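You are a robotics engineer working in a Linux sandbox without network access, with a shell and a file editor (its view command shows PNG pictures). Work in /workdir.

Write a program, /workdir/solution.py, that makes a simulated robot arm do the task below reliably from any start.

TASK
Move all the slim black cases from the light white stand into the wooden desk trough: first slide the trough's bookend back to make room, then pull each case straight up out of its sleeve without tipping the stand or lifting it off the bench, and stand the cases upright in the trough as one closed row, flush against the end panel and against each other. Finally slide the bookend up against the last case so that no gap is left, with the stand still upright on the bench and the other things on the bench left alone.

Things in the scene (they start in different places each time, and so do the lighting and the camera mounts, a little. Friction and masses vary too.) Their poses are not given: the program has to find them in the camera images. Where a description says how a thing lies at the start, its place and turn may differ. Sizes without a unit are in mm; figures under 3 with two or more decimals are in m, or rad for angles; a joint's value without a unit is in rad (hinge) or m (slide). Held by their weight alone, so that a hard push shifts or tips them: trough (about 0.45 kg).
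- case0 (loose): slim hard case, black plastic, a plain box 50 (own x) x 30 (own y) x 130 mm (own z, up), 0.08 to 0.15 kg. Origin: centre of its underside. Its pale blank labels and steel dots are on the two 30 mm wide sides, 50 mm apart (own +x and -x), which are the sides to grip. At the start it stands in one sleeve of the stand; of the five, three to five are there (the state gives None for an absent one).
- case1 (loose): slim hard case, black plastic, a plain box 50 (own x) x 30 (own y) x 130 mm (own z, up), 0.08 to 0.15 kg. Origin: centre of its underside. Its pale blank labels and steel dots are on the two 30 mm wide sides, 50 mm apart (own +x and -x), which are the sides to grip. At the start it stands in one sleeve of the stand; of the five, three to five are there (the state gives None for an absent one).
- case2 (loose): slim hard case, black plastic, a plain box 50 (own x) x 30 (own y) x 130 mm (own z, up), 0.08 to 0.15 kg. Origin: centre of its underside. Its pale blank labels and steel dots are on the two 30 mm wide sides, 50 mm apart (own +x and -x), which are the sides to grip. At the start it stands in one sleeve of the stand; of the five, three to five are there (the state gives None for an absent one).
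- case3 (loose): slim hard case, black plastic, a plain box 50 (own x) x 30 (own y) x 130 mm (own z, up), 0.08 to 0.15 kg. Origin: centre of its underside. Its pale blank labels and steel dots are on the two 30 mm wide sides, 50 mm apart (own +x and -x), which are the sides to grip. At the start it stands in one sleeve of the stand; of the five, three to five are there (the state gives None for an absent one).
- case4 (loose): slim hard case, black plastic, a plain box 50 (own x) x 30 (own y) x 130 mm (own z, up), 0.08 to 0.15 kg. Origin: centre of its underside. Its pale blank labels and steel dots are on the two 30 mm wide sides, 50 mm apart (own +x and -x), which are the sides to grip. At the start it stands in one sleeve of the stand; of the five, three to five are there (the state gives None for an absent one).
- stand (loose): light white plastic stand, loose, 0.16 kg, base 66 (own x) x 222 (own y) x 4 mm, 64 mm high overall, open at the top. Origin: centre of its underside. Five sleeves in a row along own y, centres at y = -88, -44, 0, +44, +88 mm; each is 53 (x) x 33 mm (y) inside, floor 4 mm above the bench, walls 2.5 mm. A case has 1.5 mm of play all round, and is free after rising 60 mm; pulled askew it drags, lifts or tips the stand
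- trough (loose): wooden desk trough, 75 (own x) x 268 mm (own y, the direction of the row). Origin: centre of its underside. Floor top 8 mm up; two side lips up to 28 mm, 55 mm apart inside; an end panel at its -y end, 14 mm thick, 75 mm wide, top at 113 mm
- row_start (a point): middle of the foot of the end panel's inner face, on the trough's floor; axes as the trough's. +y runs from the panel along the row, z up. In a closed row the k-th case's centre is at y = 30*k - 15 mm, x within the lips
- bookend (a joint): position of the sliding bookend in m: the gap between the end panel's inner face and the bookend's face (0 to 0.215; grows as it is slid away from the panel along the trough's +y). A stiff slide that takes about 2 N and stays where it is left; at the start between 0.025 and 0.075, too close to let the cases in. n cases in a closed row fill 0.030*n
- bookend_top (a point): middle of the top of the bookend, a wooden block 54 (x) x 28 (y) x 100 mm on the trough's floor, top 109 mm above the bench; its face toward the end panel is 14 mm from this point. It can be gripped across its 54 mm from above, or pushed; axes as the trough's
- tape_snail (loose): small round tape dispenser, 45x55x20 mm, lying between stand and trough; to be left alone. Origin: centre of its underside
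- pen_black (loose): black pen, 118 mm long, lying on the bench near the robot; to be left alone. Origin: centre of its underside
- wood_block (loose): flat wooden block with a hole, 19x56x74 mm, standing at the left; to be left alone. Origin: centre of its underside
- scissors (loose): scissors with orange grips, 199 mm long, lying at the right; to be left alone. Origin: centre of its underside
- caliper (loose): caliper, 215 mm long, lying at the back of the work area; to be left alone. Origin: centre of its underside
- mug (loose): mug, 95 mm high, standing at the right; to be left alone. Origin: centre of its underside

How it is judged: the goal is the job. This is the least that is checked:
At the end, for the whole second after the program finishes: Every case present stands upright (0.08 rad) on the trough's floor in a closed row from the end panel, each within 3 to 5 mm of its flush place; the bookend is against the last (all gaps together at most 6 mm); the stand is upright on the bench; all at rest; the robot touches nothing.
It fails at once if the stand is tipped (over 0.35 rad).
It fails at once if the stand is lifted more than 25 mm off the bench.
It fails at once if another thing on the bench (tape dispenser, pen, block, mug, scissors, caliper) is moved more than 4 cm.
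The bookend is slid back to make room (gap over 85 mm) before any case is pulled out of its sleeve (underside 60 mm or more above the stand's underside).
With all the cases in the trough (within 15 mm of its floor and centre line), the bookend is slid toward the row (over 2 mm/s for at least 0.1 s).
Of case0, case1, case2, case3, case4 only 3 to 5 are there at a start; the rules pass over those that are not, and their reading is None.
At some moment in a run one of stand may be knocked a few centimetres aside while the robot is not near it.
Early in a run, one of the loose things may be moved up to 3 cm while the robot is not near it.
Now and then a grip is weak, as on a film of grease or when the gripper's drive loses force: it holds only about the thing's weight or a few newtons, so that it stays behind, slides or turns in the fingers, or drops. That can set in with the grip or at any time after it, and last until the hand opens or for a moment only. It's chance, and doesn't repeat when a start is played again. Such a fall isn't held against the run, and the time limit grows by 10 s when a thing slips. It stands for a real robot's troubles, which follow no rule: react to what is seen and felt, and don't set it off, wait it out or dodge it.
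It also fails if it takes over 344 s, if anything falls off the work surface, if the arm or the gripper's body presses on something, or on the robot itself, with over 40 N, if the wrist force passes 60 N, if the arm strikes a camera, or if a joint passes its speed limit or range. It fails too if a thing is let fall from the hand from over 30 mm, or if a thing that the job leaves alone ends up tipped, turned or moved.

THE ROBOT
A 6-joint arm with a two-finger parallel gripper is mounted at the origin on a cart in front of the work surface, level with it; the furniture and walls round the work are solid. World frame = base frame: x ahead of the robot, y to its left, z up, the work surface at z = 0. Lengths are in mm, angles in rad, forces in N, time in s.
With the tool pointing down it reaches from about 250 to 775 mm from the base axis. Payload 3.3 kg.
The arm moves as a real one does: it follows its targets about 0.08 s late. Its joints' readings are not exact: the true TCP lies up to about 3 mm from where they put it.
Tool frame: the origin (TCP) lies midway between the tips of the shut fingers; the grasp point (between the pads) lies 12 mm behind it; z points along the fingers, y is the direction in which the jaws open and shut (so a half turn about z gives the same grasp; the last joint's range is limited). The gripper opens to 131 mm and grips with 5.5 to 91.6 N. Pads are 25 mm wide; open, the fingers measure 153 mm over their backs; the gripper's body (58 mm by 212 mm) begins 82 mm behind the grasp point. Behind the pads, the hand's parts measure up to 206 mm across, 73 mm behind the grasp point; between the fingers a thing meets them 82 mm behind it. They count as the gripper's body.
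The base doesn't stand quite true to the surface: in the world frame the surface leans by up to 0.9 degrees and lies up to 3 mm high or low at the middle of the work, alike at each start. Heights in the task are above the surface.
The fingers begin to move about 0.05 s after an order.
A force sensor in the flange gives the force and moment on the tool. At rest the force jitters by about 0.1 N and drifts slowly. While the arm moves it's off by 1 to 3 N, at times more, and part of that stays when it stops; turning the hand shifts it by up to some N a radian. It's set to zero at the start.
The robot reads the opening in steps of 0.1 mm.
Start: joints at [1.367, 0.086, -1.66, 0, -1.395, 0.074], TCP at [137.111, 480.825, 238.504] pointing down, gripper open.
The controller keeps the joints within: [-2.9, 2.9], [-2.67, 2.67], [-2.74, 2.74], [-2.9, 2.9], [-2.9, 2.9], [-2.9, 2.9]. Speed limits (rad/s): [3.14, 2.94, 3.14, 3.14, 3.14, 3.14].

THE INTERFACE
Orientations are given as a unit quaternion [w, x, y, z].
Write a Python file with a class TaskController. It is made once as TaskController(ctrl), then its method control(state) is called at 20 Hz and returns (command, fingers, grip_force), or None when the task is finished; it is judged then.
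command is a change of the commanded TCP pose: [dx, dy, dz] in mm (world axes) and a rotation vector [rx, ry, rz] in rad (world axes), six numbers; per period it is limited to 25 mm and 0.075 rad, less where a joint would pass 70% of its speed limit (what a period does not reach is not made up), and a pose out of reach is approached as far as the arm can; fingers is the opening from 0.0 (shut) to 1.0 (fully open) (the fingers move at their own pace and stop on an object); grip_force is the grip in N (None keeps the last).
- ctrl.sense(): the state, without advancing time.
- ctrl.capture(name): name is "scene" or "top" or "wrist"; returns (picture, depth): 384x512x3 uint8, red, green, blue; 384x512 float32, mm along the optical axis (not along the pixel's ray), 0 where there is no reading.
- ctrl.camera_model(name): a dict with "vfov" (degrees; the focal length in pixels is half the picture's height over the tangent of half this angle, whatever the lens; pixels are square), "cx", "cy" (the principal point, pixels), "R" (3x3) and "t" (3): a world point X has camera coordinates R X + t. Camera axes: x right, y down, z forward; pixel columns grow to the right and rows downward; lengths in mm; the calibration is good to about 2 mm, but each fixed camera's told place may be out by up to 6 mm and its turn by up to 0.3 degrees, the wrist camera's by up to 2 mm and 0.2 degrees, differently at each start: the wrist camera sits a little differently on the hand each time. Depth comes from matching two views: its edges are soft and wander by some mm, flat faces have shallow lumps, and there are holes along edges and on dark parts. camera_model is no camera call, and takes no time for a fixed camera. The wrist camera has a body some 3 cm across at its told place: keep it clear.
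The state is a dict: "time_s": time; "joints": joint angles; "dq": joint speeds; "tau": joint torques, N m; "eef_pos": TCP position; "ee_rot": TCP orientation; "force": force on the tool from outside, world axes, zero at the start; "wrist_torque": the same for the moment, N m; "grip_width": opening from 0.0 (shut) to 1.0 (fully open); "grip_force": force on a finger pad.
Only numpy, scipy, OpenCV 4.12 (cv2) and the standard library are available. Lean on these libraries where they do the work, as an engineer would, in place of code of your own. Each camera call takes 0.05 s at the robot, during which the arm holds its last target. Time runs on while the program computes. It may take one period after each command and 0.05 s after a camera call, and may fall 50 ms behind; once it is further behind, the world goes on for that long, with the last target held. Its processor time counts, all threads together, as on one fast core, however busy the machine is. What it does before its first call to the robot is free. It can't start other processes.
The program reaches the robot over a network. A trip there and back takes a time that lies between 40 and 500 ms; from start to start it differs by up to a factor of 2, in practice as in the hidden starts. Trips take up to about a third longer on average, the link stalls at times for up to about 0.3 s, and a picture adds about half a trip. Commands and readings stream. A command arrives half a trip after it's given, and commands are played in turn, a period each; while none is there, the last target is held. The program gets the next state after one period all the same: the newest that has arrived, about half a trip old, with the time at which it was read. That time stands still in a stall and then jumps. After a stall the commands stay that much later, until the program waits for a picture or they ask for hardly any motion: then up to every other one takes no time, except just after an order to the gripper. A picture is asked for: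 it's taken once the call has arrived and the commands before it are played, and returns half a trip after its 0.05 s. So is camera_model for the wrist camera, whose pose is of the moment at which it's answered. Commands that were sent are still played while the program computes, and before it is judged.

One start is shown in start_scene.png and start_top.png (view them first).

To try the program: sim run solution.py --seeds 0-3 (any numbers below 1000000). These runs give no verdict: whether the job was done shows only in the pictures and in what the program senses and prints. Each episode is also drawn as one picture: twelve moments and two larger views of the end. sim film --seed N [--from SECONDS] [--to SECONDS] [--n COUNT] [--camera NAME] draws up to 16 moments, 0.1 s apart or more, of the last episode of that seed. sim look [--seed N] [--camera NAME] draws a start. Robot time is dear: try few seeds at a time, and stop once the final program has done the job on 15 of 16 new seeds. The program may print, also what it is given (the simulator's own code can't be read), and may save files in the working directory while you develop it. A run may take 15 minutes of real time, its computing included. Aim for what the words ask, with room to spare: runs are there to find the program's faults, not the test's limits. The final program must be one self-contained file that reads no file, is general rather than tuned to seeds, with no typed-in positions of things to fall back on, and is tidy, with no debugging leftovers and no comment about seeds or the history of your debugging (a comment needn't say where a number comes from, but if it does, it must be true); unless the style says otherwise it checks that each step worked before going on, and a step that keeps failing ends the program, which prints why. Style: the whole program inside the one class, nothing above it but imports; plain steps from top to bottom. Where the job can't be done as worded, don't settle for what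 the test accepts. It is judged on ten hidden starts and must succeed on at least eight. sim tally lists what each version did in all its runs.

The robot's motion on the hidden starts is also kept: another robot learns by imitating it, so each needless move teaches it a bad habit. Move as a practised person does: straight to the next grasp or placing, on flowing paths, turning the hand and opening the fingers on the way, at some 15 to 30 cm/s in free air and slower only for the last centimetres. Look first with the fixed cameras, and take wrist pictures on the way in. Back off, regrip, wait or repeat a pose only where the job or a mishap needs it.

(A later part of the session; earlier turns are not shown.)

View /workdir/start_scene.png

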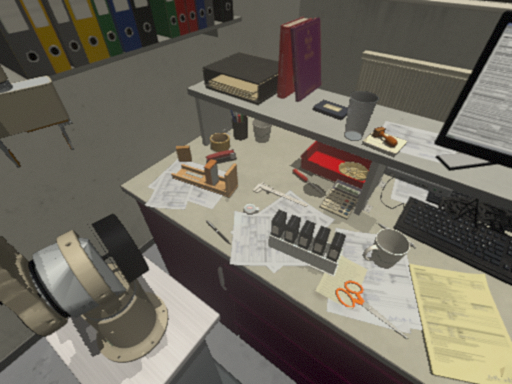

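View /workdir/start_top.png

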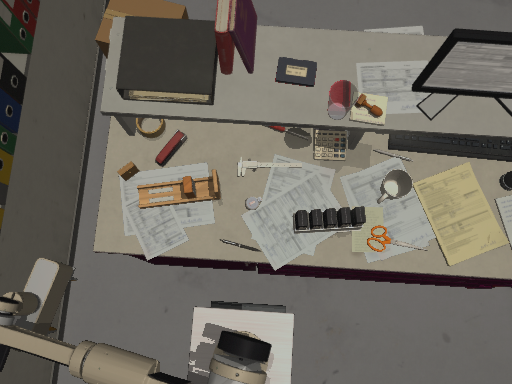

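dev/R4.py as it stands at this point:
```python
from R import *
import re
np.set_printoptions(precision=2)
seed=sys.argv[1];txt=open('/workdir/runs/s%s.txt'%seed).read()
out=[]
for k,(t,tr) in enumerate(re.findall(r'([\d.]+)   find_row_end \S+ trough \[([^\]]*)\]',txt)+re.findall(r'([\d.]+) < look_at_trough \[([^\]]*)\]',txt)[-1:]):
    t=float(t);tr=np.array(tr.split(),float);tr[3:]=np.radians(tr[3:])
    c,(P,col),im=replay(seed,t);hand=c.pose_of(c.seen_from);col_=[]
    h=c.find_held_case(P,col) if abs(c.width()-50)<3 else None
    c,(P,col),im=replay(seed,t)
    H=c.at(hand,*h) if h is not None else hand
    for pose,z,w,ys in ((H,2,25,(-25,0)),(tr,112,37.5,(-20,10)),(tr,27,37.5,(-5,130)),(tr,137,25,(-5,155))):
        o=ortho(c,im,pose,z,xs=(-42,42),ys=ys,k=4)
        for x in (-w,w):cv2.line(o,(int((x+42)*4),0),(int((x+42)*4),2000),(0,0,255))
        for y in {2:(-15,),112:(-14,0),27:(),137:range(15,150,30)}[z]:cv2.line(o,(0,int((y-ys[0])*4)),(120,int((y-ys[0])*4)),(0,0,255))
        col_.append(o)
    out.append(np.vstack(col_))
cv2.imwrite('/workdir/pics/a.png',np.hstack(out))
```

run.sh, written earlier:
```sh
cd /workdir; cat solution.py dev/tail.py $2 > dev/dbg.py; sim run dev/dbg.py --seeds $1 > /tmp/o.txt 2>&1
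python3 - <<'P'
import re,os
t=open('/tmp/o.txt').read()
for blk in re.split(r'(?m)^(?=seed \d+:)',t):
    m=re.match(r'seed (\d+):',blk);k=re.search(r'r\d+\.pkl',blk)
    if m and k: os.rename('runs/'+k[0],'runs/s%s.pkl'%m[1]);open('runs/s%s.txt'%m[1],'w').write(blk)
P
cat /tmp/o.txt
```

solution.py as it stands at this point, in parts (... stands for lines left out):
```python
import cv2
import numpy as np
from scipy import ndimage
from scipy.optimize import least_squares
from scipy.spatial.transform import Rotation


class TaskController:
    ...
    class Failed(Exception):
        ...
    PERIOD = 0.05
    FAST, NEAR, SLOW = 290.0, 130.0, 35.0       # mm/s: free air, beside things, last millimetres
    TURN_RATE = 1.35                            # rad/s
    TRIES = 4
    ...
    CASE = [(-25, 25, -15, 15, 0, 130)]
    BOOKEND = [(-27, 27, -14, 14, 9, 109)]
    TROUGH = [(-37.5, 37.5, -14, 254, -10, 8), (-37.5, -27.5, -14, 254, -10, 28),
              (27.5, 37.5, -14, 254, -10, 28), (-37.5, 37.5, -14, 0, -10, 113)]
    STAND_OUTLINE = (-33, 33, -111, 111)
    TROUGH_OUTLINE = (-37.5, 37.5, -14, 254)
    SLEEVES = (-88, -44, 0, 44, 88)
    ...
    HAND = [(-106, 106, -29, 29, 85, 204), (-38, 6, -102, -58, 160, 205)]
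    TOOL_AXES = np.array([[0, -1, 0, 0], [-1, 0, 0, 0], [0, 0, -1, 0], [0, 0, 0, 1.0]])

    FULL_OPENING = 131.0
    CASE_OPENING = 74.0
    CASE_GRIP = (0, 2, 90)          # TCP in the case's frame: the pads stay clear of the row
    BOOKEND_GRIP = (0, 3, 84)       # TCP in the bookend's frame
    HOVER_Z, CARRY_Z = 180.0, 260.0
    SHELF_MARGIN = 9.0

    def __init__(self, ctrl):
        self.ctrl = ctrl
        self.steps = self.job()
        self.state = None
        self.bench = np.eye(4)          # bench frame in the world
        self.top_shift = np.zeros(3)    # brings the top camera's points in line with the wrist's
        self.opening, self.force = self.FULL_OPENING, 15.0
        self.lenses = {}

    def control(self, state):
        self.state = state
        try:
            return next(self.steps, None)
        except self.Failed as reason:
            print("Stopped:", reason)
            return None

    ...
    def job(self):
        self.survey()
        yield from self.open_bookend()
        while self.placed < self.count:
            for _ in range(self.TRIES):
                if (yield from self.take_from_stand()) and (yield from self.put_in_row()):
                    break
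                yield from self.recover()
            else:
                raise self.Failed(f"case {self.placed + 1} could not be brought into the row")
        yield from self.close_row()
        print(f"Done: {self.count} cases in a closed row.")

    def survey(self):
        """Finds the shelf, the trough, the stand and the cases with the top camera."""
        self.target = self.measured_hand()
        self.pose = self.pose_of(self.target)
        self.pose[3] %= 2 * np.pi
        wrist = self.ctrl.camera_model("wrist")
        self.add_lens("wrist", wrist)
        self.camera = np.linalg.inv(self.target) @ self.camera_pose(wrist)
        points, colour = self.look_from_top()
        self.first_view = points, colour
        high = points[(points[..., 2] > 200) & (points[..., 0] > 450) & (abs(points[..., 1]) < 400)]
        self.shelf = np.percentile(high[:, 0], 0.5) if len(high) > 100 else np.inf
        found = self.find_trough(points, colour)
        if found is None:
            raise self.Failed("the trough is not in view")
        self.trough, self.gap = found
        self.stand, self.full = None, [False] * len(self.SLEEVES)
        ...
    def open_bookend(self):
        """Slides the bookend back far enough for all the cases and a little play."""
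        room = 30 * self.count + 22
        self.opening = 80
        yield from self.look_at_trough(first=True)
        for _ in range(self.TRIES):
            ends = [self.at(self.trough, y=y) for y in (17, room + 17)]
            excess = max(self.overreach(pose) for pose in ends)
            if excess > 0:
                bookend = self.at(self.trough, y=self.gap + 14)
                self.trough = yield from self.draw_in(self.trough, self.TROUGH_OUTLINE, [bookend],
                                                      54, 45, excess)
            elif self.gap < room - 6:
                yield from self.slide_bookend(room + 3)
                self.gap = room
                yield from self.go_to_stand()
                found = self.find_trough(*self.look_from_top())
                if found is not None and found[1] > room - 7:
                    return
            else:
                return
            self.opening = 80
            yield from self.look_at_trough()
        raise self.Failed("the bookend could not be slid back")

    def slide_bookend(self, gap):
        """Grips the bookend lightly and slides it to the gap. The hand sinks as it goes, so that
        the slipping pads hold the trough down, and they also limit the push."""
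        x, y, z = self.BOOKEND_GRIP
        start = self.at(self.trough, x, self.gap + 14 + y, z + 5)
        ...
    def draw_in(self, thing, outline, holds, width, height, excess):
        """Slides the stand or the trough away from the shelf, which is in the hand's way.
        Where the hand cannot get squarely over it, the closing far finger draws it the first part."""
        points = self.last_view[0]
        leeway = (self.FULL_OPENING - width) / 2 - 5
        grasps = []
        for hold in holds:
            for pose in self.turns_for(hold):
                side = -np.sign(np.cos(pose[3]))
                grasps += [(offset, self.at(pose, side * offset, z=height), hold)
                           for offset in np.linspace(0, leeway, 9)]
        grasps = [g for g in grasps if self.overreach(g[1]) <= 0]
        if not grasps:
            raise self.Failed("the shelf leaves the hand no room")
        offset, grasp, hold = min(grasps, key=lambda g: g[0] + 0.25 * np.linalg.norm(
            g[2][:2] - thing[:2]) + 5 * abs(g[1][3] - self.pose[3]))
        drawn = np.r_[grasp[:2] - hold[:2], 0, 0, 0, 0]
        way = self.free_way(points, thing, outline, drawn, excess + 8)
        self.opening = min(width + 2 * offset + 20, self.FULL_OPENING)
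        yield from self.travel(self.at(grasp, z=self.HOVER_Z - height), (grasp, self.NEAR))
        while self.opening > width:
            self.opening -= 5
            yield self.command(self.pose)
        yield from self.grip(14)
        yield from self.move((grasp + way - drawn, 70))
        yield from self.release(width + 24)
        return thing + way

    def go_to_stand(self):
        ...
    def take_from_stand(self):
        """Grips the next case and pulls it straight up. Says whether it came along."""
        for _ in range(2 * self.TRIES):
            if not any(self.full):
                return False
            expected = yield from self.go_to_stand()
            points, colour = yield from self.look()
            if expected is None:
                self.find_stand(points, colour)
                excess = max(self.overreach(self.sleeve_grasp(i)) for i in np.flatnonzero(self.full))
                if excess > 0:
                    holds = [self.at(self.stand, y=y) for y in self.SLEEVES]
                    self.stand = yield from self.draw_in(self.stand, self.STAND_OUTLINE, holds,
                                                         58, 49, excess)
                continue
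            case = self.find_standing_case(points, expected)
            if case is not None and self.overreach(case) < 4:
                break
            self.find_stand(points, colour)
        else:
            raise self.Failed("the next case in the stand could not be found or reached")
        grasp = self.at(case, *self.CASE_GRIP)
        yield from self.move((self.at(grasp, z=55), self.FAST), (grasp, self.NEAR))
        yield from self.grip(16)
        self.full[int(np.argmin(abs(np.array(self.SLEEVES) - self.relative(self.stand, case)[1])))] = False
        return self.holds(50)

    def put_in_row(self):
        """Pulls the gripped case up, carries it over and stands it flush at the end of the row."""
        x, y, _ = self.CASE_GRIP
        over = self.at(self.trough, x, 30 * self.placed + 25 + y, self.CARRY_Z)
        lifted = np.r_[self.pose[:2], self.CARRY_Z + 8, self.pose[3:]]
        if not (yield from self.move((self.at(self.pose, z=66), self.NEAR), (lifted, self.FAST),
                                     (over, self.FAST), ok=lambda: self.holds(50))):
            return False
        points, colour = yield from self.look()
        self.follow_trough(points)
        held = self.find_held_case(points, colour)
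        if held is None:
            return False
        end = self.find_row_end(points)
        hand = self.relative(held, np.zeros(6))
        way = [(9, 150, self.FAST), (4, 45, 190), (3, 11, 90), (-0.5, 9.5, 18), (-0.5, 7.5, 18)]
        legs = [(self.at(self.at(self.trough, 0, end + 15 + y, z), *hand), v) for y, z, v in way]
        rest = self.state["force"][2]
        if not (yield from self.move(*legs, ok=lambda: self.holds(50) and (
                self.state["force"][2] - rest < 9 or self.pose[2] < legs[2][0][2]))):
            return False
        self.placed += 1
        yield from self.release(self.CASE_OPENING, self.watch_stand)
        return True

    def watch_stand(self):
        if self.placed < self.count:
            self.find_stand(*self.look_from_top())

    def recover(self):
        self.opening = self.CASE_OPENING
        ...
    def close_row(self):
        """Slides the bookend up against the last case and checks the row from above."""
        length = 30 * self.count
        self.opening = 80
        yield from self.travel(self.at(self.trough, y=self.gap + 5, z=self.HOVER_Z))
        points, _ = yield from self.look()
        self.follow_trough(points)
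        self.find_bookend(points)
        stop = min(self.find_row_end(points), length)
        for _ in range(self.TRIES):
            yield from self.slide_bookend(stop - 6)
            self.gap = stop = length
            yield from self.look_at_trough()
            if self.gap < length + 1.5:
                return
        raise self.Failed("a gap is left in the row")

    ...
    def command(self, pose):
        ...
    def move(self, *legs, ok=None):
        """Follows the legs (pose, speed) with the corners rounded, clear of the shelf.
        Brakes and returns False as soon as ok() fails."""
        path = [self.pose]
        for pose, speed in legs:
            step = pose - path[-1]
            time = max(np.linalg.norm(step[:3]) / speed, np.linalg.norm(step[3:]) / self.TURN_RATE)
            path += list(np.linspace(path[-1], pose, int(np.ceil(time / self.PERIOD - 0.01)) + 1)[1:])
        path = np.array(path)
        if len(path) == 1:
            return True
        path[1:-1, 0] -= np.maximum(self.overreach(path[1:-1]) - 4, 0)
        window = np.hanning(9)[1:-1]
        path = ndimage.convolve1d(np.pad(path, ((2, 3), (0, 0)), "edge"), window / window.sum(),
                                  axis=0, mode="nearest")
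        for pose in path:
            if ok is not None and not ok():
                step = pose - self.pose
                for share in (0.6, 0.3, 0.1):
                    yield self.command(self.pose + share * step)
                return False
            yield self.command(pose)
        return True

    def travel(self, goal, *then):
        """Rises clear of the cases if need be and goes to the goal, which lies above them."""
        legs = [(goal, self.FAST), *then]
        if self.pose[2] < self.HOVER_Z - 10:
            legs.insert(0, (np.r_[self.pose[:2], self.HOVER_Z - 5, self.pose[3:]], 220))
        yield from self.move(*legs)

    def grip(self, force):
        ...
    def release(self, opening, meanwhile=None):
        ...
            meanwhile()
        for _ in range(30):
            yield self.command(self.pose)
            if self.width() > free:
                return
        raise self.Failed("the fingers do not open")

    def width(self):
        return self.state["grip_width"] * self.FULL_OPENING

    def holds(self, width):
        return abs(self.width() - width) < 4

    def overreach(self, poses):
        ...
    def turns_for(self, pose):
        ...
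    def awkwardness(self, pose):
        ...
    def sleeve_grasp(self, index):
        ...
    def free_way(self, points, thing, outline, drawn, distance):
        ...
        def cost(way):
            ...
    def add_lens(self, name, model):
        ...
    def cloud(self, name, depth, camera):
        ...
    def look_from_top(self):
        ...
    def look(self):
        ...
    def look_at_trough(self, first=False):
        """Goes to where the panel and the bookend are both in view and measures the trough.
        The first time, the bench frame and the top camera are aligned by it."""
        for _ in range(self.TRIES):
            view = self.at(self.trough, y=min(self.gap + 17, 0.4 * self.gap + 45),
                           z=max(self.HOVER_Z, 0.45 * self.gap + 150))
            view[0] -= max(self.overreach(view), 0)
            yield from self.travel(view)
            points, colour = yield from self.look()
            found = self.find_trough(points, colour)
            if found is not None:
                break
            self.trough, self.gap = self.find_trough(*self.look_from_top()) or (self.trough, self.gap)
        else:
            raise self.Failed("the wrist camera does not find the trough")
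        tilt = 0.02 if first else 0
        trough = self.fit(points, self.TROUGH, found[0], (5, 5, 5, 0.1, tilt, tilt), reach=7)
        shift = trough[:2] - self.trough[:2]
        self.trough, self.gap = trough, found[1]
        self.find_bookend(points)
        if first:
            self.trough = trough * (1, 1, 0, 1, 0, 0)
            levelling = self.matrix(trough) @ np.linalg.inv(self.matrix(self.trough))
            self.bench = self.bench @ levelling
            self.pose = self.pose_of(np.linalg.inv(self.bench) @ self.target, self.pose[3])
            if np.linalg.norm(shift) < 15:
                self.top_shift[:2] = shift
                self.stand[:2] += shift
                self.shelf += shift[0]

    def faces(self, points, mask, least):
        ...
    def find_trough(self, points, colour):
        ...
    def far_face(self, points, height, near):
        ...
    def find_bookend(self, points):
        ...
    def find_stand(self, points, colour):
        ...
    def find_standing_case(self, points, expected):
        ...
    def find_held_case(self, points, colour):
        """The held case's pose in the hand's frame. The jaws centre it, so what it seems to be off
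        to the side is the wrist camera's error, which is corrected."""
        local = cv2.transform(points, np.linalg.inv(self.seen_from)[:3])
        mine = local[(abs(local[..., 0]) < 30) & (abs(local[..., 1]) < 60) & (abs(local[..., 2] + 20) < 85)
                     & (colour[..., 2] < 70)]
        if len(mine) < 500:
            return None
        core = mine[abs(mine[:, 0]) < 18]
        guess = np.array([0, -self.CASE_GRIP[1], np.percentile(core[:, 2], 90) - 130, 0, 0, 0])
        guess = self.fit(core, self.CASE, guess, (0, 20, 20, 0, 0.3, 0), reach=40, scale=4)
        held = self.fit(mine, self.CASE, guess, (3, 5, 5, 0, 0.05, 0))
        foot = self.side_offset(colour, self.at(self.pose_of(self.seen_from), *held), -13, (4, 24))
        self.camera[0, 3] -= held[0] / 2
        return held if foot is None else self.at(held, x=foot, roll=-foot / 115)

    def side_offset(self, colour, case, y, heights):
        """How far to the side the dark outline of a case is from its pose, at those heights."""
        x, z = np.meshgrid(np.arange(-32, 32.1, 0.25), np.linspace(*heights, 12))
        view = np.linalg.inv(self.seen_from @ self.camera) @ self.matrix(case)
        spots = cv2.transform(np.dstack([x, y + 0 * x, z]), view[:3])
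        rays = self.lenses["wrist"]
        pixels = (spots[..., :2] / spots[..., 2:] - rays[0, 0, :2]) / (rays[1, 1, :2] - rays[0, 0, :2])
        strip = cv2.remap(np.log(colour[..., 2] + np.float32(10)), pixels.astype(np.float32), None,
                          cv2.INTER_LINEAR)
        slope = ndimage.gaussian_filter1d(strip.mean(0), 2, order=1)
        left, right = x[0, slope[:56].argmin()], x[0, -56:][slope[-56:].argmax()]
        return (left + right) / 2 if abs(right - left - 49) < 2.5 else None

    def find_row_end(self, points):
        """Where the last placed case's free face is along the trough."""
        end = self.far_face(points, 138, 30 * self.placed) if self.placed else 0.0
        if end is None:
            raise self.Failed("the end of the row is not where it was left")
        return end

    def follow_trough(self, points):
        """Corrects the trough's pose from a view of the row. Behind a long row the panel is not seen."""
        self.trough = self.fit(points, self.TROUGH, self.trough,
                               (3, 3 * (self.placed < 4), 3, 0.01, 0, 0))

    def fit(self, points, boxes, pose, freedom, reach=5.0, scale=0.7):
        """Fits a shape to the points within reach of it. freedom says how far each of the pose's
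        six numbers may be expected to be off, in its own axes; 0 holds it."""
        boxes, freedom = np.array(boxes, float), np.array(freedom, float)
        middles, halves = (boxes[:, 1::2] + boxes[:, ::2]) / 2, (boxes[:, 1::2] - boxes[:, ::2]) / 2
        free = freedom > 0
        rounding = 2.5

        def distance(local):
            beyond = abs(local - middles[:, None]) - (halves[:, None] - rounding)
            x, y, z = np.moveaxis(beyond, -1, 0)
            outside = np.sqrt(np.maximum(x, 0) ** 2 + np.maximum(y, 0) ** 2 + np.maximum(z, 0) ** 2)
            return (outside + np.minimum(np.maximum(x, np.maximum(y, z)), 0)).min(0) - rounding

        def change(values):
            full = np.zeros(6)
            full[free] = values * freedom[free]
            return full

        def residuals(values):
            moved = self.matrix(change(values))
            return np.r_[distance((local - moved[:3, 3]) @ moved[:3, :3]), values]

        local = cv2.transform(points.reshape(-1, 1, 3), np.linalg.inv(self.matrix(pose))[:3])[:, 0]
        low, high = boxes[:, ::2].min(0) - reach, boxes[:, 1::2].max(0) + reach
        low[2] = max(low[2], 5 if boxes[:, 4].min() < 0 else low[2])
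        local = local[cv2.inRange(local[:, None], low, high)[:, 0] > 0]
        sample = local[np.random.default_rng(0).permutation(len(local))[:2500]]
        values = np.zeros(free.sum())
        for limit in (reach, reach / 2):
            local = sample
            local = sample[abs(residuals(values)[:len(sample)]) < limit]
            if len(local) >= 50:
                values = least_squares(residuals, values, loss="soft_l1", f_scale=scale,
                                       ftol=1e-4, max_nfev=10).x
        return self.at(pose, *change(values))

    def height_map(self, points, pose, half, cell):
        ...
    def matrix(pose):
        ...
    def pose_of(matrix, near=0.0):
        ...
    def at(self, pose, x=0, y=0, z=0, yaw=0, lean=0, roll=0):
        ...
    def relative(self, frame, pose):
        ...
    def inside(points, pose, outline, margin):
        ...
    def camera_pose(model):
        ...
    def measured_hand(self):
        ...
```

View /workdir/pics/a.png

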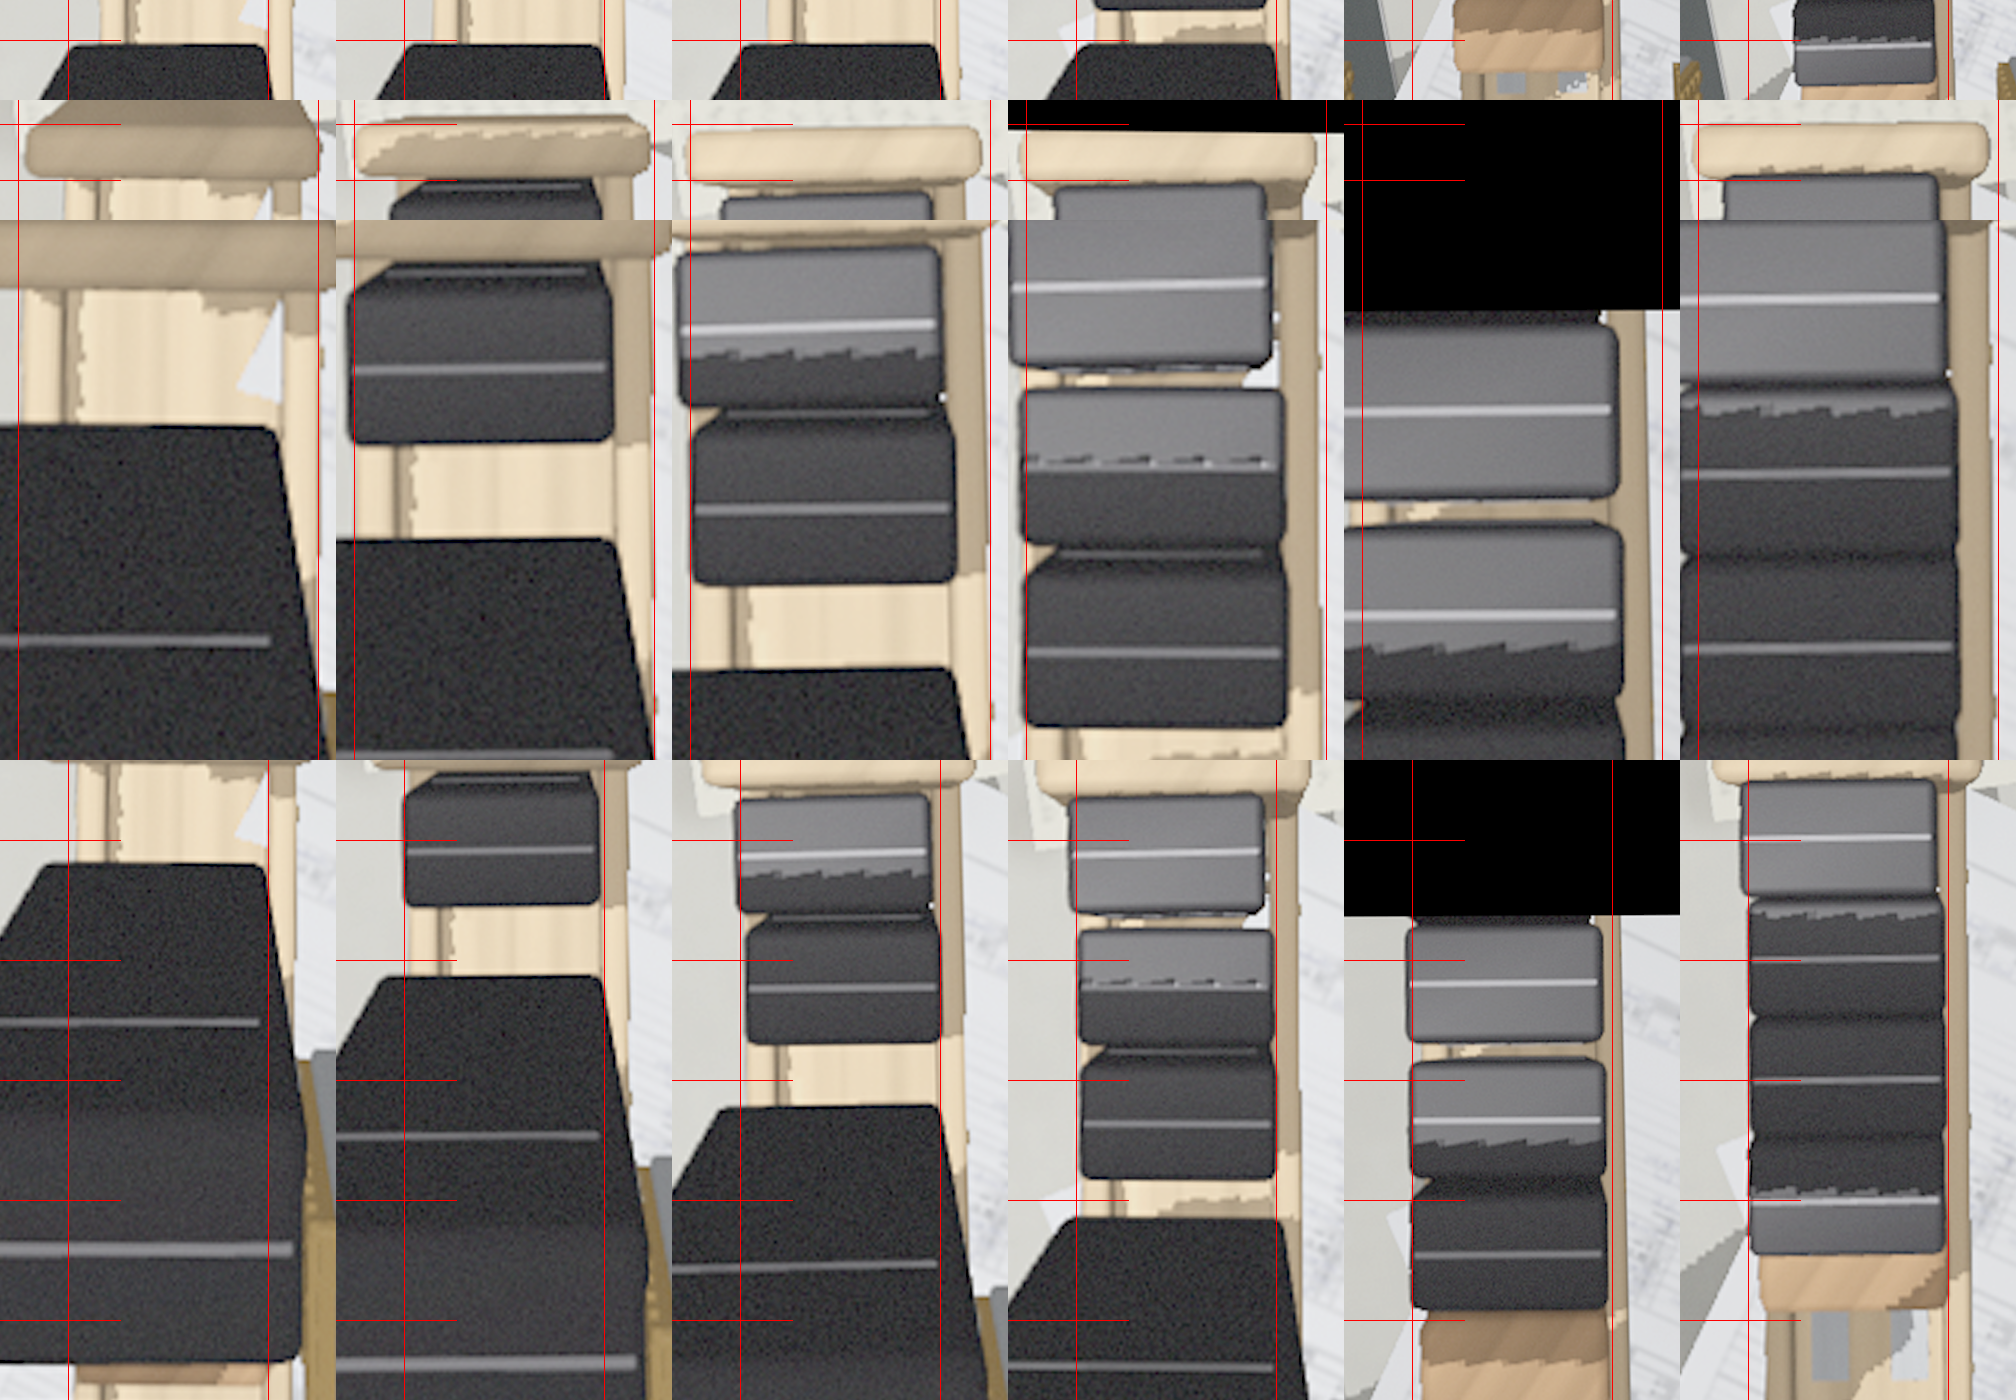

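```bash
cd /workdir; cat > dev/ed.py <<'E'
s=open('/workdir/solution.py').read()
def sub(a,b):
    global s
    assert s.count(a)==1,(s.count(a),a)
    s=s.replace(a,b)
def block(a,b,new):
    global s
    i=s.index(a);j=s.index(b,i);s=s[:i]+new+s[j:]
def save(): open('/workdir/solution.py','w').write(s)
E
cd dev; python3 - <<'E'
from ed import *
block('    def side_offset(','    def find_row_end(','''    def sample(self, image, pose, x, y, z):
        """The last wrist picture's values at a grid of places given in the pose's axes."""
        view = np.linalg.inv(self.seen_from @ self.camera) @ self.matrix(pose)
        spots = cv2.transform(np.dstack(np.broadcast_arrays(x, y, z)).astype(float), view[:3])
        rays = self.lenses["wrist"]
        pixels = (spots[..., :2] / spots[..., 2:] - rays[0, 0, :2]) / (rays[1, 1, :2] - rays[0, 0, :2])
        return cv2.remap(image.astype(np.float32), pixels.astype(np.float32), None, cv2.INTER_LINEAR)

    def foot_offset(self, colour, case):
        """How far to the side of its pose the dark outline of a case's foot is; 0 if unclear."""
        x = np.arange(-32, 32.1, 0.25)
        strip = self.sample(colour[..., 2], case, x, -13, np.linspace(4, 24, 12)[:, None])
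        slope = ndimage.gaussian_filter1d(np.log(strip + 10).mean(0), 2, order=1)
        left, right = x[slope[:56].argmin()], x[-56:][slope[-56:].argmax()]
        return (left + right) / 2 if abs(right - left - 49) < 2.5 else 0.0

    def centre_on_lips(self, points, colour, trough):
        """Refines the trough's line by the colour edges of its lips, sharper than those in depth."""
        out, y = np.arange(-5, 5.1, 0.25), np.arange(4, 250, 3.0)[:, None]
        places, offsets = [], []
        for side in (-1, 1):
            strip = self.sample(colour[..., 1], trough, side * (37 + out), y, 26.5)
            slope = ndimage.gaussian_filter1d(strip, 3, axis=1, order=1)
            height = self.sample(points[..., 2], trough, side * 32.5, y, 28)[:, 0] - trough[2]
            clear = (abs(height - 27) < 6) & (slope.min(1) < -2.5)
            places += list(y[clear, 0])
            offsets += list(side * out[slope.argmin(1)[clear]])
        if len(places) < 8:
            return trough
        places, offsets = np.array(places), np.array(offsets)
        shift, turn = least_squares(lambda v: np.r_[v[0] - v[1] * places / 100 - offsets, 0.5 * v[1]],
                                    (np.median(offsets), 0), loss="cauchy", f_scale=0.5).x
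        return self.at(trough, x=shift, yaw=turn / 100)

''')
sub('''        foot = self.side_offset(colour, self.at(self.pose_of(self.seen_from), *held), -13, (4, 24))
''','''        foot = self.foot_offset(colour, self.at(self.pose_of(self.seen_from), *held))
''')
sub("return held if foot is None else self.at(","return self.at(")
block('    def follow_trough(','    def fit(','''    def follow_trough(self, points, colour):
        """Corrects the trough's pose from a view of the row. Behind a long row the panel is not seen."""
        trough = self.fit(points, self.TROUGH, self.trough, (3, 3 * (self.placed < 4), 3, 0, 0, 0))
        self.trough = self.centre_on_lips(points, colour, trough)

''')
sub('''        shift = trough[:2] - self.trough[:2]
''','''        trough = self.centre_on_lips(points, colour, trough)
        shift = trough[:2] - self.trough[:2]
''')
sub('''        points, _ = yield from self.look()
        self.follow_trough(points)''','''        points, colour = yield from self.look()
        self.follow_trough(points, colour)''')
block('        points, colour = yield from self.look()\n        self.follow_trough(points)','    def watch_stand','''        for _ in range(self.TRIES):
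            points, colour = yield from self.look()
            self.follow_trough(points, colour)
            held = self.find_held_case(points, colour)
            if held is None:
                return False
            middle = self.find_row_end(points) + 15
            hand = self.relative(held, np.zeros(6))
            above, lips, low, flush, down = [self.at(self.at(self.trough, 0, middle + y, z), *hand) for y, z in
                                             ((9, 150), (4, 42), (2.5, 14), (-1.5, 12), (-1.5, 6))]
            rest = self.load()
            if (yield from self.move((above, self.FAST), (lips, 190), (low, 80), (flush, 22),
                                     ok=lambda: self.holds(50) and self.load() < rest + 13)):
                break
            if not self.holds(50):
                return False
            yield from self.move((self.at(self.pose, z=25), self.NEAR), (over, self.FAST))
        else:
            raise self.Failed("something is in the way in the trough")
        self.force, rest = 8, self.state["force"][2]
        yield from self.move((down, 18), ok=lambda: self.state["force"][2] < rest + 3, smoothing=3)
        self.placed += 1
        yield from self.release(self.CASE_OPENING, self.watch_stand)
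        return True

''')
block('    def move(','        path = [self.pose]','''    def move(self, *legs, ok=None, press=None, smoothing=7):
        """Follows the legs (pose, speed), smoothed over some periods and clear of the shelf.
        Brakes and returns False as soon as ok() fails. press is a force to bear down with."""
''')
block('        window = np.hanning','    def travel','''        window = np.hanning(smoothing + 2)[1:-1]
        path = np.pad(path, ((smoothing // 2 - 1, smoothing // 2), (0, 0)), "edge")
        path = ndimage.convolve1d(path, window / window.sum(), axis=0, mode="nearest")
        rest, sink = self.load(), 0.0
        for pose in path:
            if press is not None:
                sink += 0.03 * np.clip(rest + press - self.load(), -8, 5)
                pose[2] -= sink
            if ok is not None and not ok():
                step = pose - self.pose
                for share in (0.6, 0.3, 0.1) if np.linalg.norm(step[:3]) > 2 else ():
                    yield self.command(self.pose + share * step)
                return False
            yield self.command(pose)
        return True

''')
sub("self.move((grasp + way - drawn, 70))","self.move((grasp + way - drawn, 70), press=2)")
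sub("    def width(self):",'''    def load(self):
        """The upward force on the hand over the last few periods."""
        return np.mean(self.loads)

    def width(self):''')
sub("        self.state = state\n","        self.state = state\n        self.loads.append(state[\"force\"][2])\n")
sub("        self.state = None\n","        self.state = None\n        self.loads = deque(maxlen=3)\n")
sub("import cv2\n","from collections import deque\n\nimport cv2\n")
save()
E
cd ..; cat >> dev/tail.py <<'E'
_c=TaskController.control
def control(s,st):
    w=st['grip_width']*131; closed=s.opening==0
    if not closed: s.had=False
    if closed and 20<w<62 and abs(w-getattr(s,'lw',0))<.6: s.had=True
    s.lw=w
    weak=closed and getattr(s,'had',False) and st['grip_force']<0.65*s.force
    if weak!=s.weak: s.weak=weak; print('%.2f'%st['time_s'],'WEAK' if weak else 'weak over','%.1f N w %.1f z %.0f'%(st['grip_force'],w,st['eef_pos'][2]))
    return _c(s,st)
TaskController.control=control
E
python3 - <<'E'
s=open('dev/R4.py').read()
s=s.replace("    h=c.find","    t2=c.centre_on_lips(P,col,tr);print(c.relative(tr,t2)*[1,1,1,57,0,0],t2*[1,1,1,57.3,0,0]);tr=t2\n    h=c.find")
open('dev/R4.py','w').write(s)
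E
python3 dev/R4.py 9; python3 dev/R4.py 26
```

View /workdir/pics/a.png

```text
[ 0.29 -0.00  0.00 -0.02  0.00  0.00] [542.82 123.58  -0.27  12.14   0.00   0.00]
[0.62 0.00 0.00 0.09 0.00 0.00] [542.85 124.13  -0.37  11.68   0.00   0.00]
[ 1.66 -0.00  0.00  0.78  0.00  0.00] [542.76 123.83  -0.48  11.78   0.00   0.00]
[1.48 0.00 0.00 0.58 0.00 0.00] [542.86 122.89  -0.47  11.80   0.00   0.00]
[0.53 0.00 0.00 0.03 0.00 0.00] [542.79 122.88  -1.00  11.76   0.00   0.00]
[1.09 0.00 0.00 0.25 0.00 0.00] [543.07 124.40   0.03  12.07   0.00   0.00]
[ 1.05 -0.00  0.00  0.30  0.00  0.00] [ 408.83 -328.52   -0.37    9.03    0.00    0.00]
[ 0.08  0.00  0.00 -0.02  0.00  0.00] [ 408.84 -327.13   -0.81    9.39    0.00    0.00]
[-1.01  0.00  0.00 -0.59  0.00  0.00] [ 408.59 -328.23   -1.74    9.61    0.00    0.00]
[-1.84  0.00  0.00 -0.65  0.00  0.00] [ 406.94 -328.13   -2.14    9.17    0.00    0.00]
[-4.13  0.00  0.00 -1.12  0.00  0.00] [ 406.65 -328.21   -1.54    9.02    0.00    0.00]
[-1.93  0.00  0.00 -0.63  0.00  0.00] [ 408.51 -328.61   -0.84    8.80    0.00    0.00]
```

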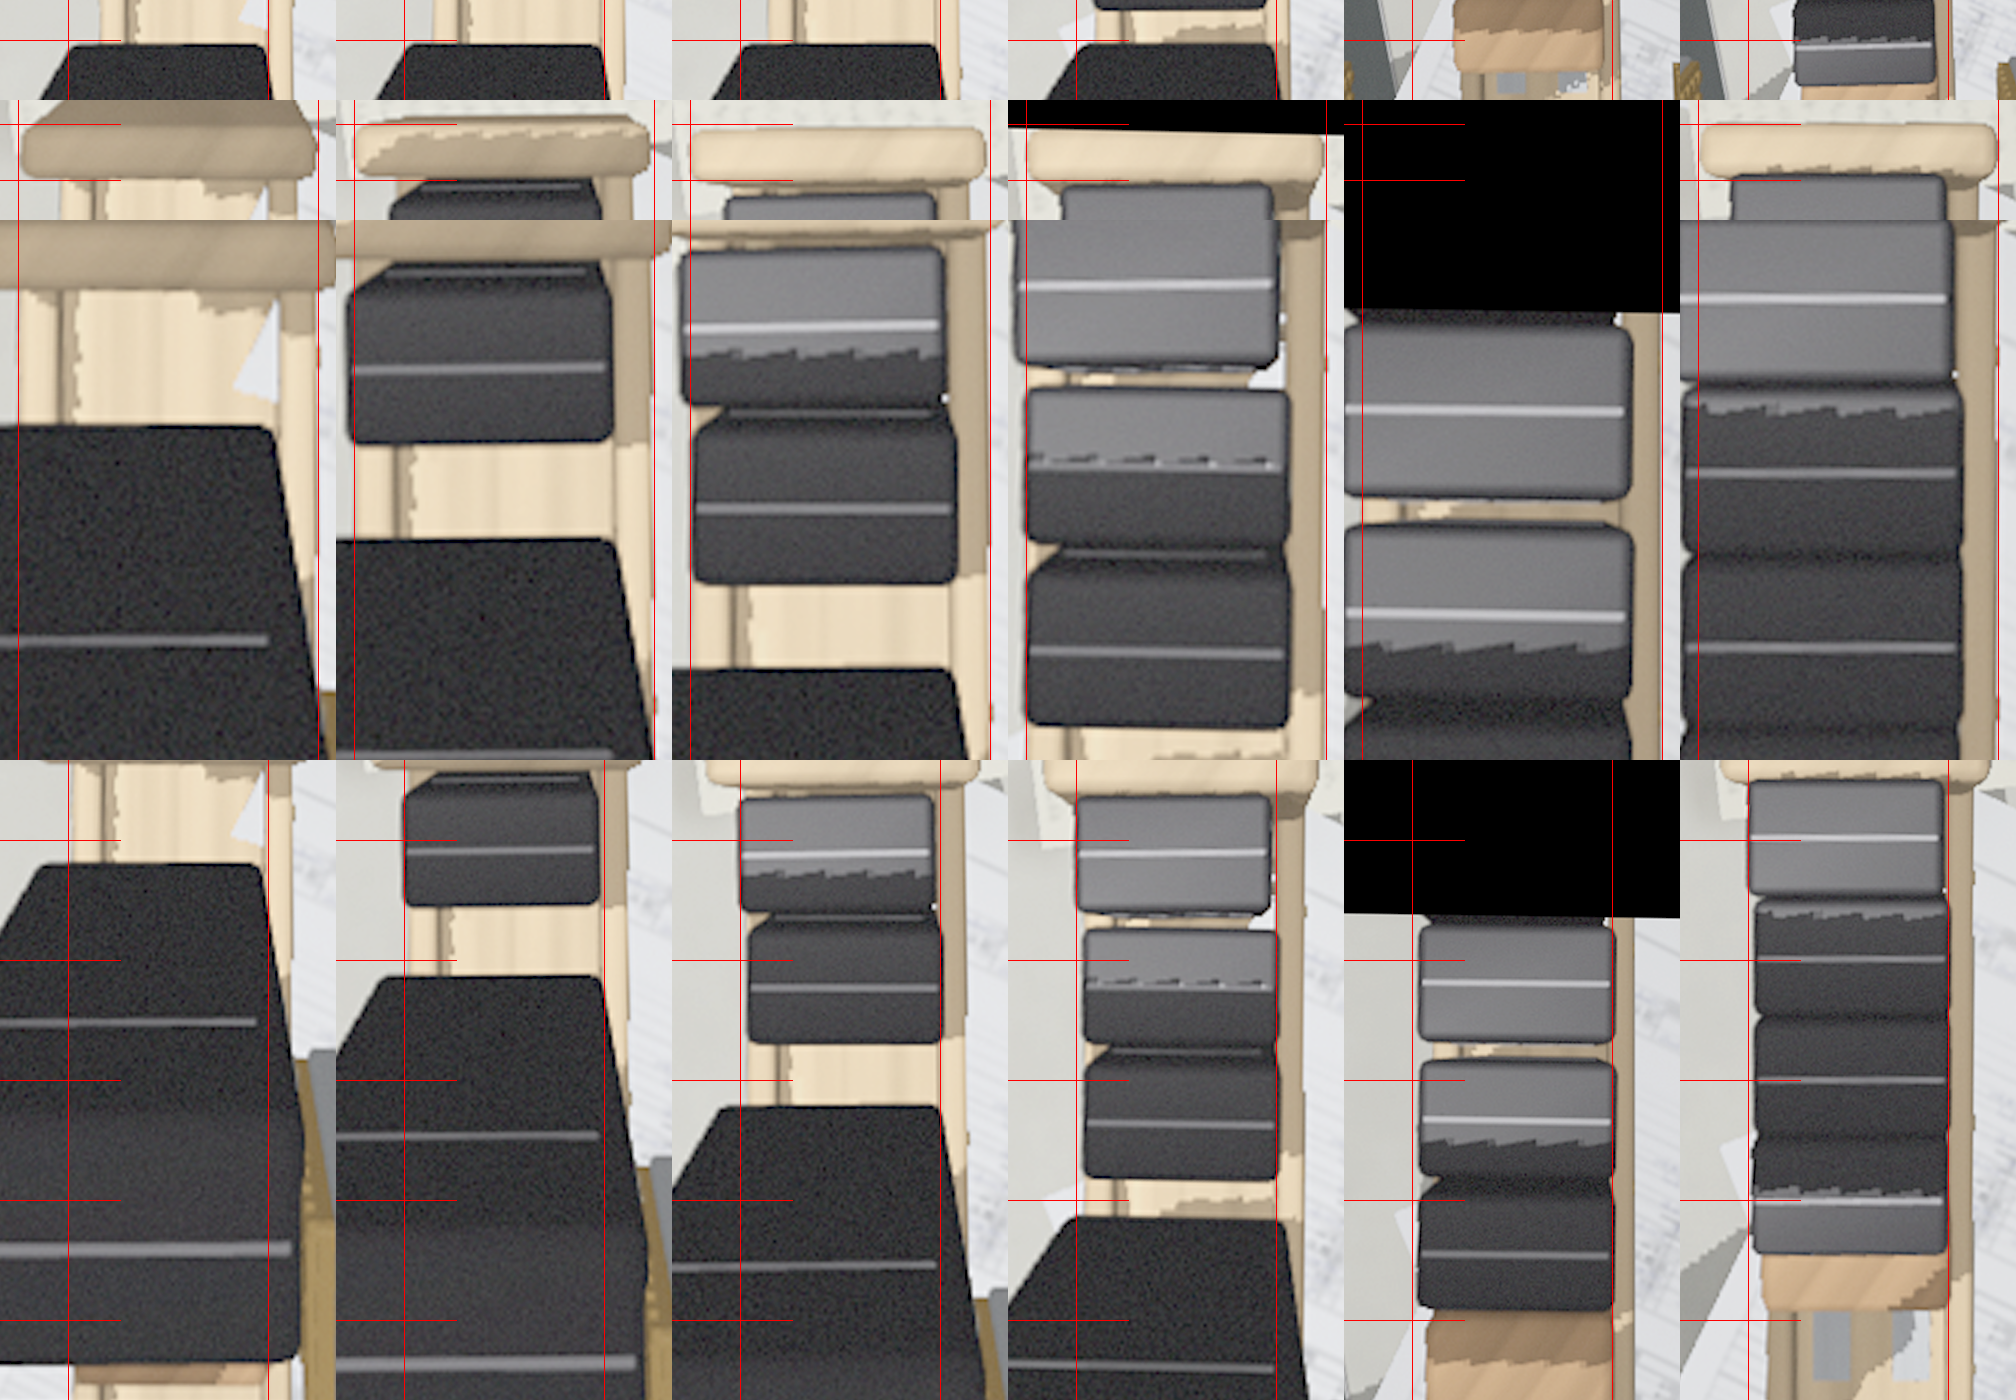

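```bash
cd /workdir/dev; python3 - <<'E'
from ed import *
sub('''self.CARRY_Z + 8, self.pose[3:]]''','''self.CARRY_Z + 5, self.pose[3:]]''')
sub('''                                     (over, self.FAST), ok=lambda''','''                                     (self.at(over, z=18), self.FAST), (over, 190), ok=lambda''')
sub("180.0, 260.0","180.0, 255.0")
save()
E
cd ..; bash dev/run.sh 2-7 | grep -v -e find_stand -e '>' -e LOG -e drawn
```

```text
seed 2: ran (40.69 s, 0.06 s of it while the program computed)
  peaks (forces smoothed over 0.04 s; joint_speed as a share of its limit): {'wrist_N': 17.38, 'joint_speed': 0.31}
  printed:
    3.65   find_bookend 69.67 [4ms]
    3.65 < look_at_trough [ 359.7  -288.3    -0.    -19.67    0.     -0.  ] gap 69.67 shelf 670 shift [-8.83 -2.22] lean [-0.49 -0.15]
    13.61   find_held_case [ -0.29  -1.25 -90.1    0.     0.78  -0.19] [16ms]
    13.61   find_row_end 0.0 trough [ 360.56 -287.43   -0.74  -19.46    0.      0.  ] [0ms]
    22.95   find_held_case [ -0.33  -3.53 -88.95   0.    -0.17   0.12] [12ms]
    22.95   find_row_end 30.33 trough [ 361.38 -286.52   -1.13  -19.35    0.      0.  ] [4ms]
    31.85   find_held_case [  1.14  -2.49 -89.14   0.    -0.08  -0.69] [10ms]
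    31.85   find_row_end 59.6 trough [ 361.41 -286.14   -1.62  -19.09    0.      0.  ] [4ms]
    35.58   find_bookend 112.88 [4ms]
    35.58   find_row_end 91.77 trough [ 358.82 -287.03   -1.38  -19.44    0.      0.  ] [0ms]
    39.32   find_bookend 89.01 [0ms]
    39.32 < look_at_trough [ 359.29 -287.78   -0.23  -19.04    0.      0.  ] gap 89.01 shelf 670 shift [-8.83 -2.22] lean [-0.49 -0.15]
    Done: 3 cases in a closed row.
seed 3: ran (54.75 s, 0.12 s of it while the program computed)
  peaks (forces smoothed over 0.04 s; joint_speed as a share of its limit): {'wrist_N': 15.51, 'joint_speed': 0.32}
  printed:
    3.06   find_bookend 29.13 [0ms]
    3.06 < look_at_trough [401.53 159.81  -0.     2.91  -0.    -0.  ] gap 29.13 shelf 673 shift [-1.91  6.65] lean [-0.4  0.2]
    12.65 < draw_in [ 499.2  -171.06    0.    139.36    0.      0.  ]
    18.19   find_held_case [  0.93  -1.68 -89.04   0.     0.18  -0.44] [12ms]
    18.19   find_row_end 0.0 trough [402.85 160.65  -0.94   2.96   0.     0.  ] [0ms]
    27.11   find_held_case [  0.27  -2.71 -89.46   0.     0.09  -0.37] [16ms]
    27.11   find_row_end 29.17 trough [402.81 160.5   -0.98   3.31   0.     0.  ] [4ms]
    36.39   find_held_case [ -0.03  -2.89 -89.35   0.     0.06   0.12] [16ms]
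    36.39   find_row_end 59.07 trough [402.96 160.01  -0.79   3.38   0.     0.  ] [0ms]
    42.94 WEAK 3.7 N w 50.0 z 91
    43.14 weak over 16.0 N w 49.8 z 95
    46.14   find_held_case [  0.62  -2.7  -91.58   0.     0.12  -0.37] [16ms]
    46.14   find_row_end 91.12 trough [403.09 157.6   -0.75   3.47   0.     0.  ] [4ms]
    49.64   find_bookend 142.19 [4ms]
    49.64   find_row_end 120.37 trough [402.69 157.58  -0.09   3.43   0.     0.  ] [0ms]
    53.38   find_bookend 118.83 [4ms]
    53.38 < look_at_trough [403.09 159.18   0.37   3.59   0.     0.  ] gap 118.83 shelf 673 shift [-1.91  6.65] lean [-0.4  0.2]
    Done: 4 cases in a closed row.
seed 4: ran (51.14 s, 0.07 s of it while the program computed)
  peaks (forces smoothed over 0.04 s; joint_speed as a share of its limit): {'wrist_N': 17.02, 'joint_speed': 0.26}
  printed:
    3.42   find_bookend 57.92 [0ms]
    3.42 < look_at_trough [ 475.19 -228.55   -0.    -19.94    0.     -0.  ] gap 57.92 shelf 667 shift [0. 0.] lean [-0.83 -0.18]
    14.50   find_held_case [ -0.89  -2.52 -89.44   0.    -0.02   0.31] [16ms]
    14.50   find_row_end 0.0 trough [ 477.39 -225.79   -0.34  -19.61    0.      0.  ] [0ms]
    24.32   find_held_case [  0.27  -2.34 -89.41   0.     0.12  -0.37] [16ms]
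    24.32   find_row_end 31.43 trough [ 476.66 -226.96   -0.62  -20.03    0.      0.  ] [0ms]
    33.65   find_held_case [  0.13  -2.38 -89.5    0.     0.07   0.06] [12ms]
    33.65   find_row_end 59.98 trough [ 477.18 -224.58   -0.93  -20.02    0.      0.  ] [4ms]
    42.67   find_held_case [  0.21  -2.26 -89.44   0.     0.11  -0.12] [16ms]
    42.67   find_row_end 92.41 trough [ 476.34 -226.56   -1.26  -19.88    0.      0.  ] [0ms]
    46.15   find_bookend 140.46 [0ms]
    46.15   find_row_end 122.87 trough [ 475.75 -226.35   -1.75  -19.96    0.      0.  ] [4ms]
    49.79   find_bookend 118.82 [0ms]
    49.79 < look_at_trough [ 476.74 -225.93   -0.44  -19.68    0.      0.  ] gap 118.82 shelf 667 shift [0. 0.] lean [-0.83 -0.18]
    Done: 4 cases in a closed row.
seed 5: ran (67.11 s, 0.12 s of it while the program computed)
  peaks (forces smoothed over 0.04 s; joint_speed as a share of its limit): {'wrist_N': 32.61, 'joint_speed': 0.5}
  printed:
    3.27   find_bookend 49.37 [0ms]
    3.27 < look_at_trough [472.1   45.84  -0.   -10.85  -0.    -0.  ] gap 49.37 shelf 669 shift [-2.44 -3.97] lean [-0.28  0.19]
    13.39 < draw_in [ 494.91 -257.57    0.     41.55    0.      0.  ]
    18.78   find_held_case [ -0.28  -1.92 -91.45   0.     0.02  -0.19] [12ms]
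    18.78   find_row_end 0.0 trough [472.66  46.11  -1.65 -10.92   0.     0.  ] [0ms]
    27.31   find_held_case [ -0.28  -3.48 -89.2    0.    -0.08  -0.19] [12ms]
    27.31   find_row_end 29.01 trough [473.35  45.84  -1.56 -10.71   0.     0.  ] [0ms]
    36.26   find_held_case [ -0.06  -3.78 -89.13   0.    -0.25   0.06] [12ms]
    36.26   find_row_end 59.31 trough [473.28  45.06  -1.56 -10.57   0.     0.  ] [0ms]
    45.67   find_held_case [  0.18  -3.41 -89.35   0.    -0.14  -0.12] [16ms]
    45.67   find_row_end 91.38 trough [472.76  42.58  -1.45 -10.62   0.     0.  ] [4ms]
    46.61 WEAK 8.0 N w 50.0 z 145
    46.66 weak over 16.0 N w 49.8 z 137
    48.53   find_held_case [  0.15  -2.43 -93.34   0.     0.44   0.12] [16ms]
    48.53   find_row_end 91.78 trough [469.63  41.83   0.19 -10.28   0.     0.  ] [0ms]
    58.34   find_held_case [  0.31  -4.12 -89.37   0.    -0.27  -0.25] [16ms]
    58.34   find_row_end 121.2 trough [470.1   41.75  -1.5  -10.42   0.     0.  ] [0ms]
    61.92   find_bookend 172.19 [0ms]
    61.92   find_row_end 150.61 trough [469.54  41.85  -0.42 -10.58   0.     0.  ] [4ms]
    65.74   find_bookend 150.04 [0ms]
    65.74 < look_at_trough [469.88  42.24  -0.43 -10.34   0.     0.  ] gap 150.04 shelf 669 shift [-2.44 -3.97] lean [-0.28  0.19]
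    Done: 5 cases in a closed row.
seed 6: ran (42.16 s, 0.07 s of it while the program computed)
  peaks (forces smoothed over 0.04 s; joint_speed as a share of its limit): {'wrist_N': 14.74, 'joint_speed': 0.28}
  printed:
    3.83   find_bookend 47.56 [0ms]
    3.83 < look_at_trough [ 480.98 -320.52   -0.     -6.54    0.     -0.  ] gap 47.56 shelf 669 shift [-3.33  0.61] lean [-0.33 -0.1 ]
    14.53   find_held_case [  0.19  -2.25 -88.98   0.    -0.13  -0.62] [16ms]
    14.53   find_row_end 0.0 trough [ 482.1  -318.91   -0.55   -6.57    0.      0.  ] [0ms]
    24.73   find_held_case [  0.27  -1.79 -92.36   0.     0.36  -0.25] [16ms]
    24.73   find_row_end 30.19 trough [ 483.35 -319.26   -1.     -6.06    0.      0.  ] [0ms]
    33.62   find_held_case [  0.26  -2.82 -88.97   0.    -0.28  -0.12] [12ms]
    33.62   find_row_end 58.98 trough [ 483.25 -318.69   -1.37   -5.81    0.      0.  ] [0ms]
    37.19   find_bookend 108.67 [0ms]
    37.19   find_row_end 90.79 trough [ 482.16 -320.97   -0.91   -6.01    0.      0.  ] [4ms]
    40.75   find_bookend 88.44 [0ms]
    40.75 < look_at_trough [ 483.79 -320.34   -0.28   -5.83    0.      0.  ] gap 88.44 shelf 669 shift [-3.33  0.61] lean [-0.33 -0.1 ]
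    Done: 3 cases in a closed row.
seed 7: ran (46.39 s, 0.05 s of it while the program computed)
  peaks (forces smoothed over 0.04 s; joint_speed as a share of its limit): {'wrist_N': 15.91, 'joint_speed': 0.28}
  printed:
    3.15   find_bookend 37.13 [0ms]
    3.15 < look_at_trough [491.68   2.49  -0.   -13.35   0.    -0.  ] gap 37.13 shelf 672 shift [-4.17 -1.99] lean [-0.35 -0.13]
    12.28   find_held_case [  0.39  -2.96 -89.06   0.    -0.1    0.06] [16ms]
    12.28   find_row_end 0.0 trough [494.57   2.61  -0.12 -13.44   0.     0.  ] [0ms]
    20.19   find_held_case [  0.13  -2.99 -89.27   0.    -0.19   0.06] [12ms]
    20.19   find_row_end 29.85 trough [493.79   2.69  -1.24 -13.02   0.     0.  ] [4ms]
    28.56   find_held_case [  1.27  -2.79 -89.36   0.    -0.04  -0.62] [12ms]
    28.56   find_row_end 59.52 trough [493.38   3.49  -1.22 -13.12   0.     0.  ] [4ms]
    37.67   find_held_case [  0.36  -3.04 -89.2    0.    -0.13  -0.12] [12ms]
    37.67   find_row_end 92.13 trough [492.63   1.41  -1.27 -13.15   0.     0.  ] [0ms]
    41.12   find_bookend 140.51 [4ms]
    41.12   find_row_end 121.53 trough [492.6    1.42  -1.23 -13.15   0.     0.  ] [0ms]
    45.04   find_bookend 119.54 [0ms]
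    45.04 < look_at_trough [493.27   2.86  -0.43 -12.98   0.     0.  ] gap 119.54 shelf 672 shift [-4.17 -1.99] lean [-0.35 -0.13]
    Done: 4 cases in a closed row.
6 run
```

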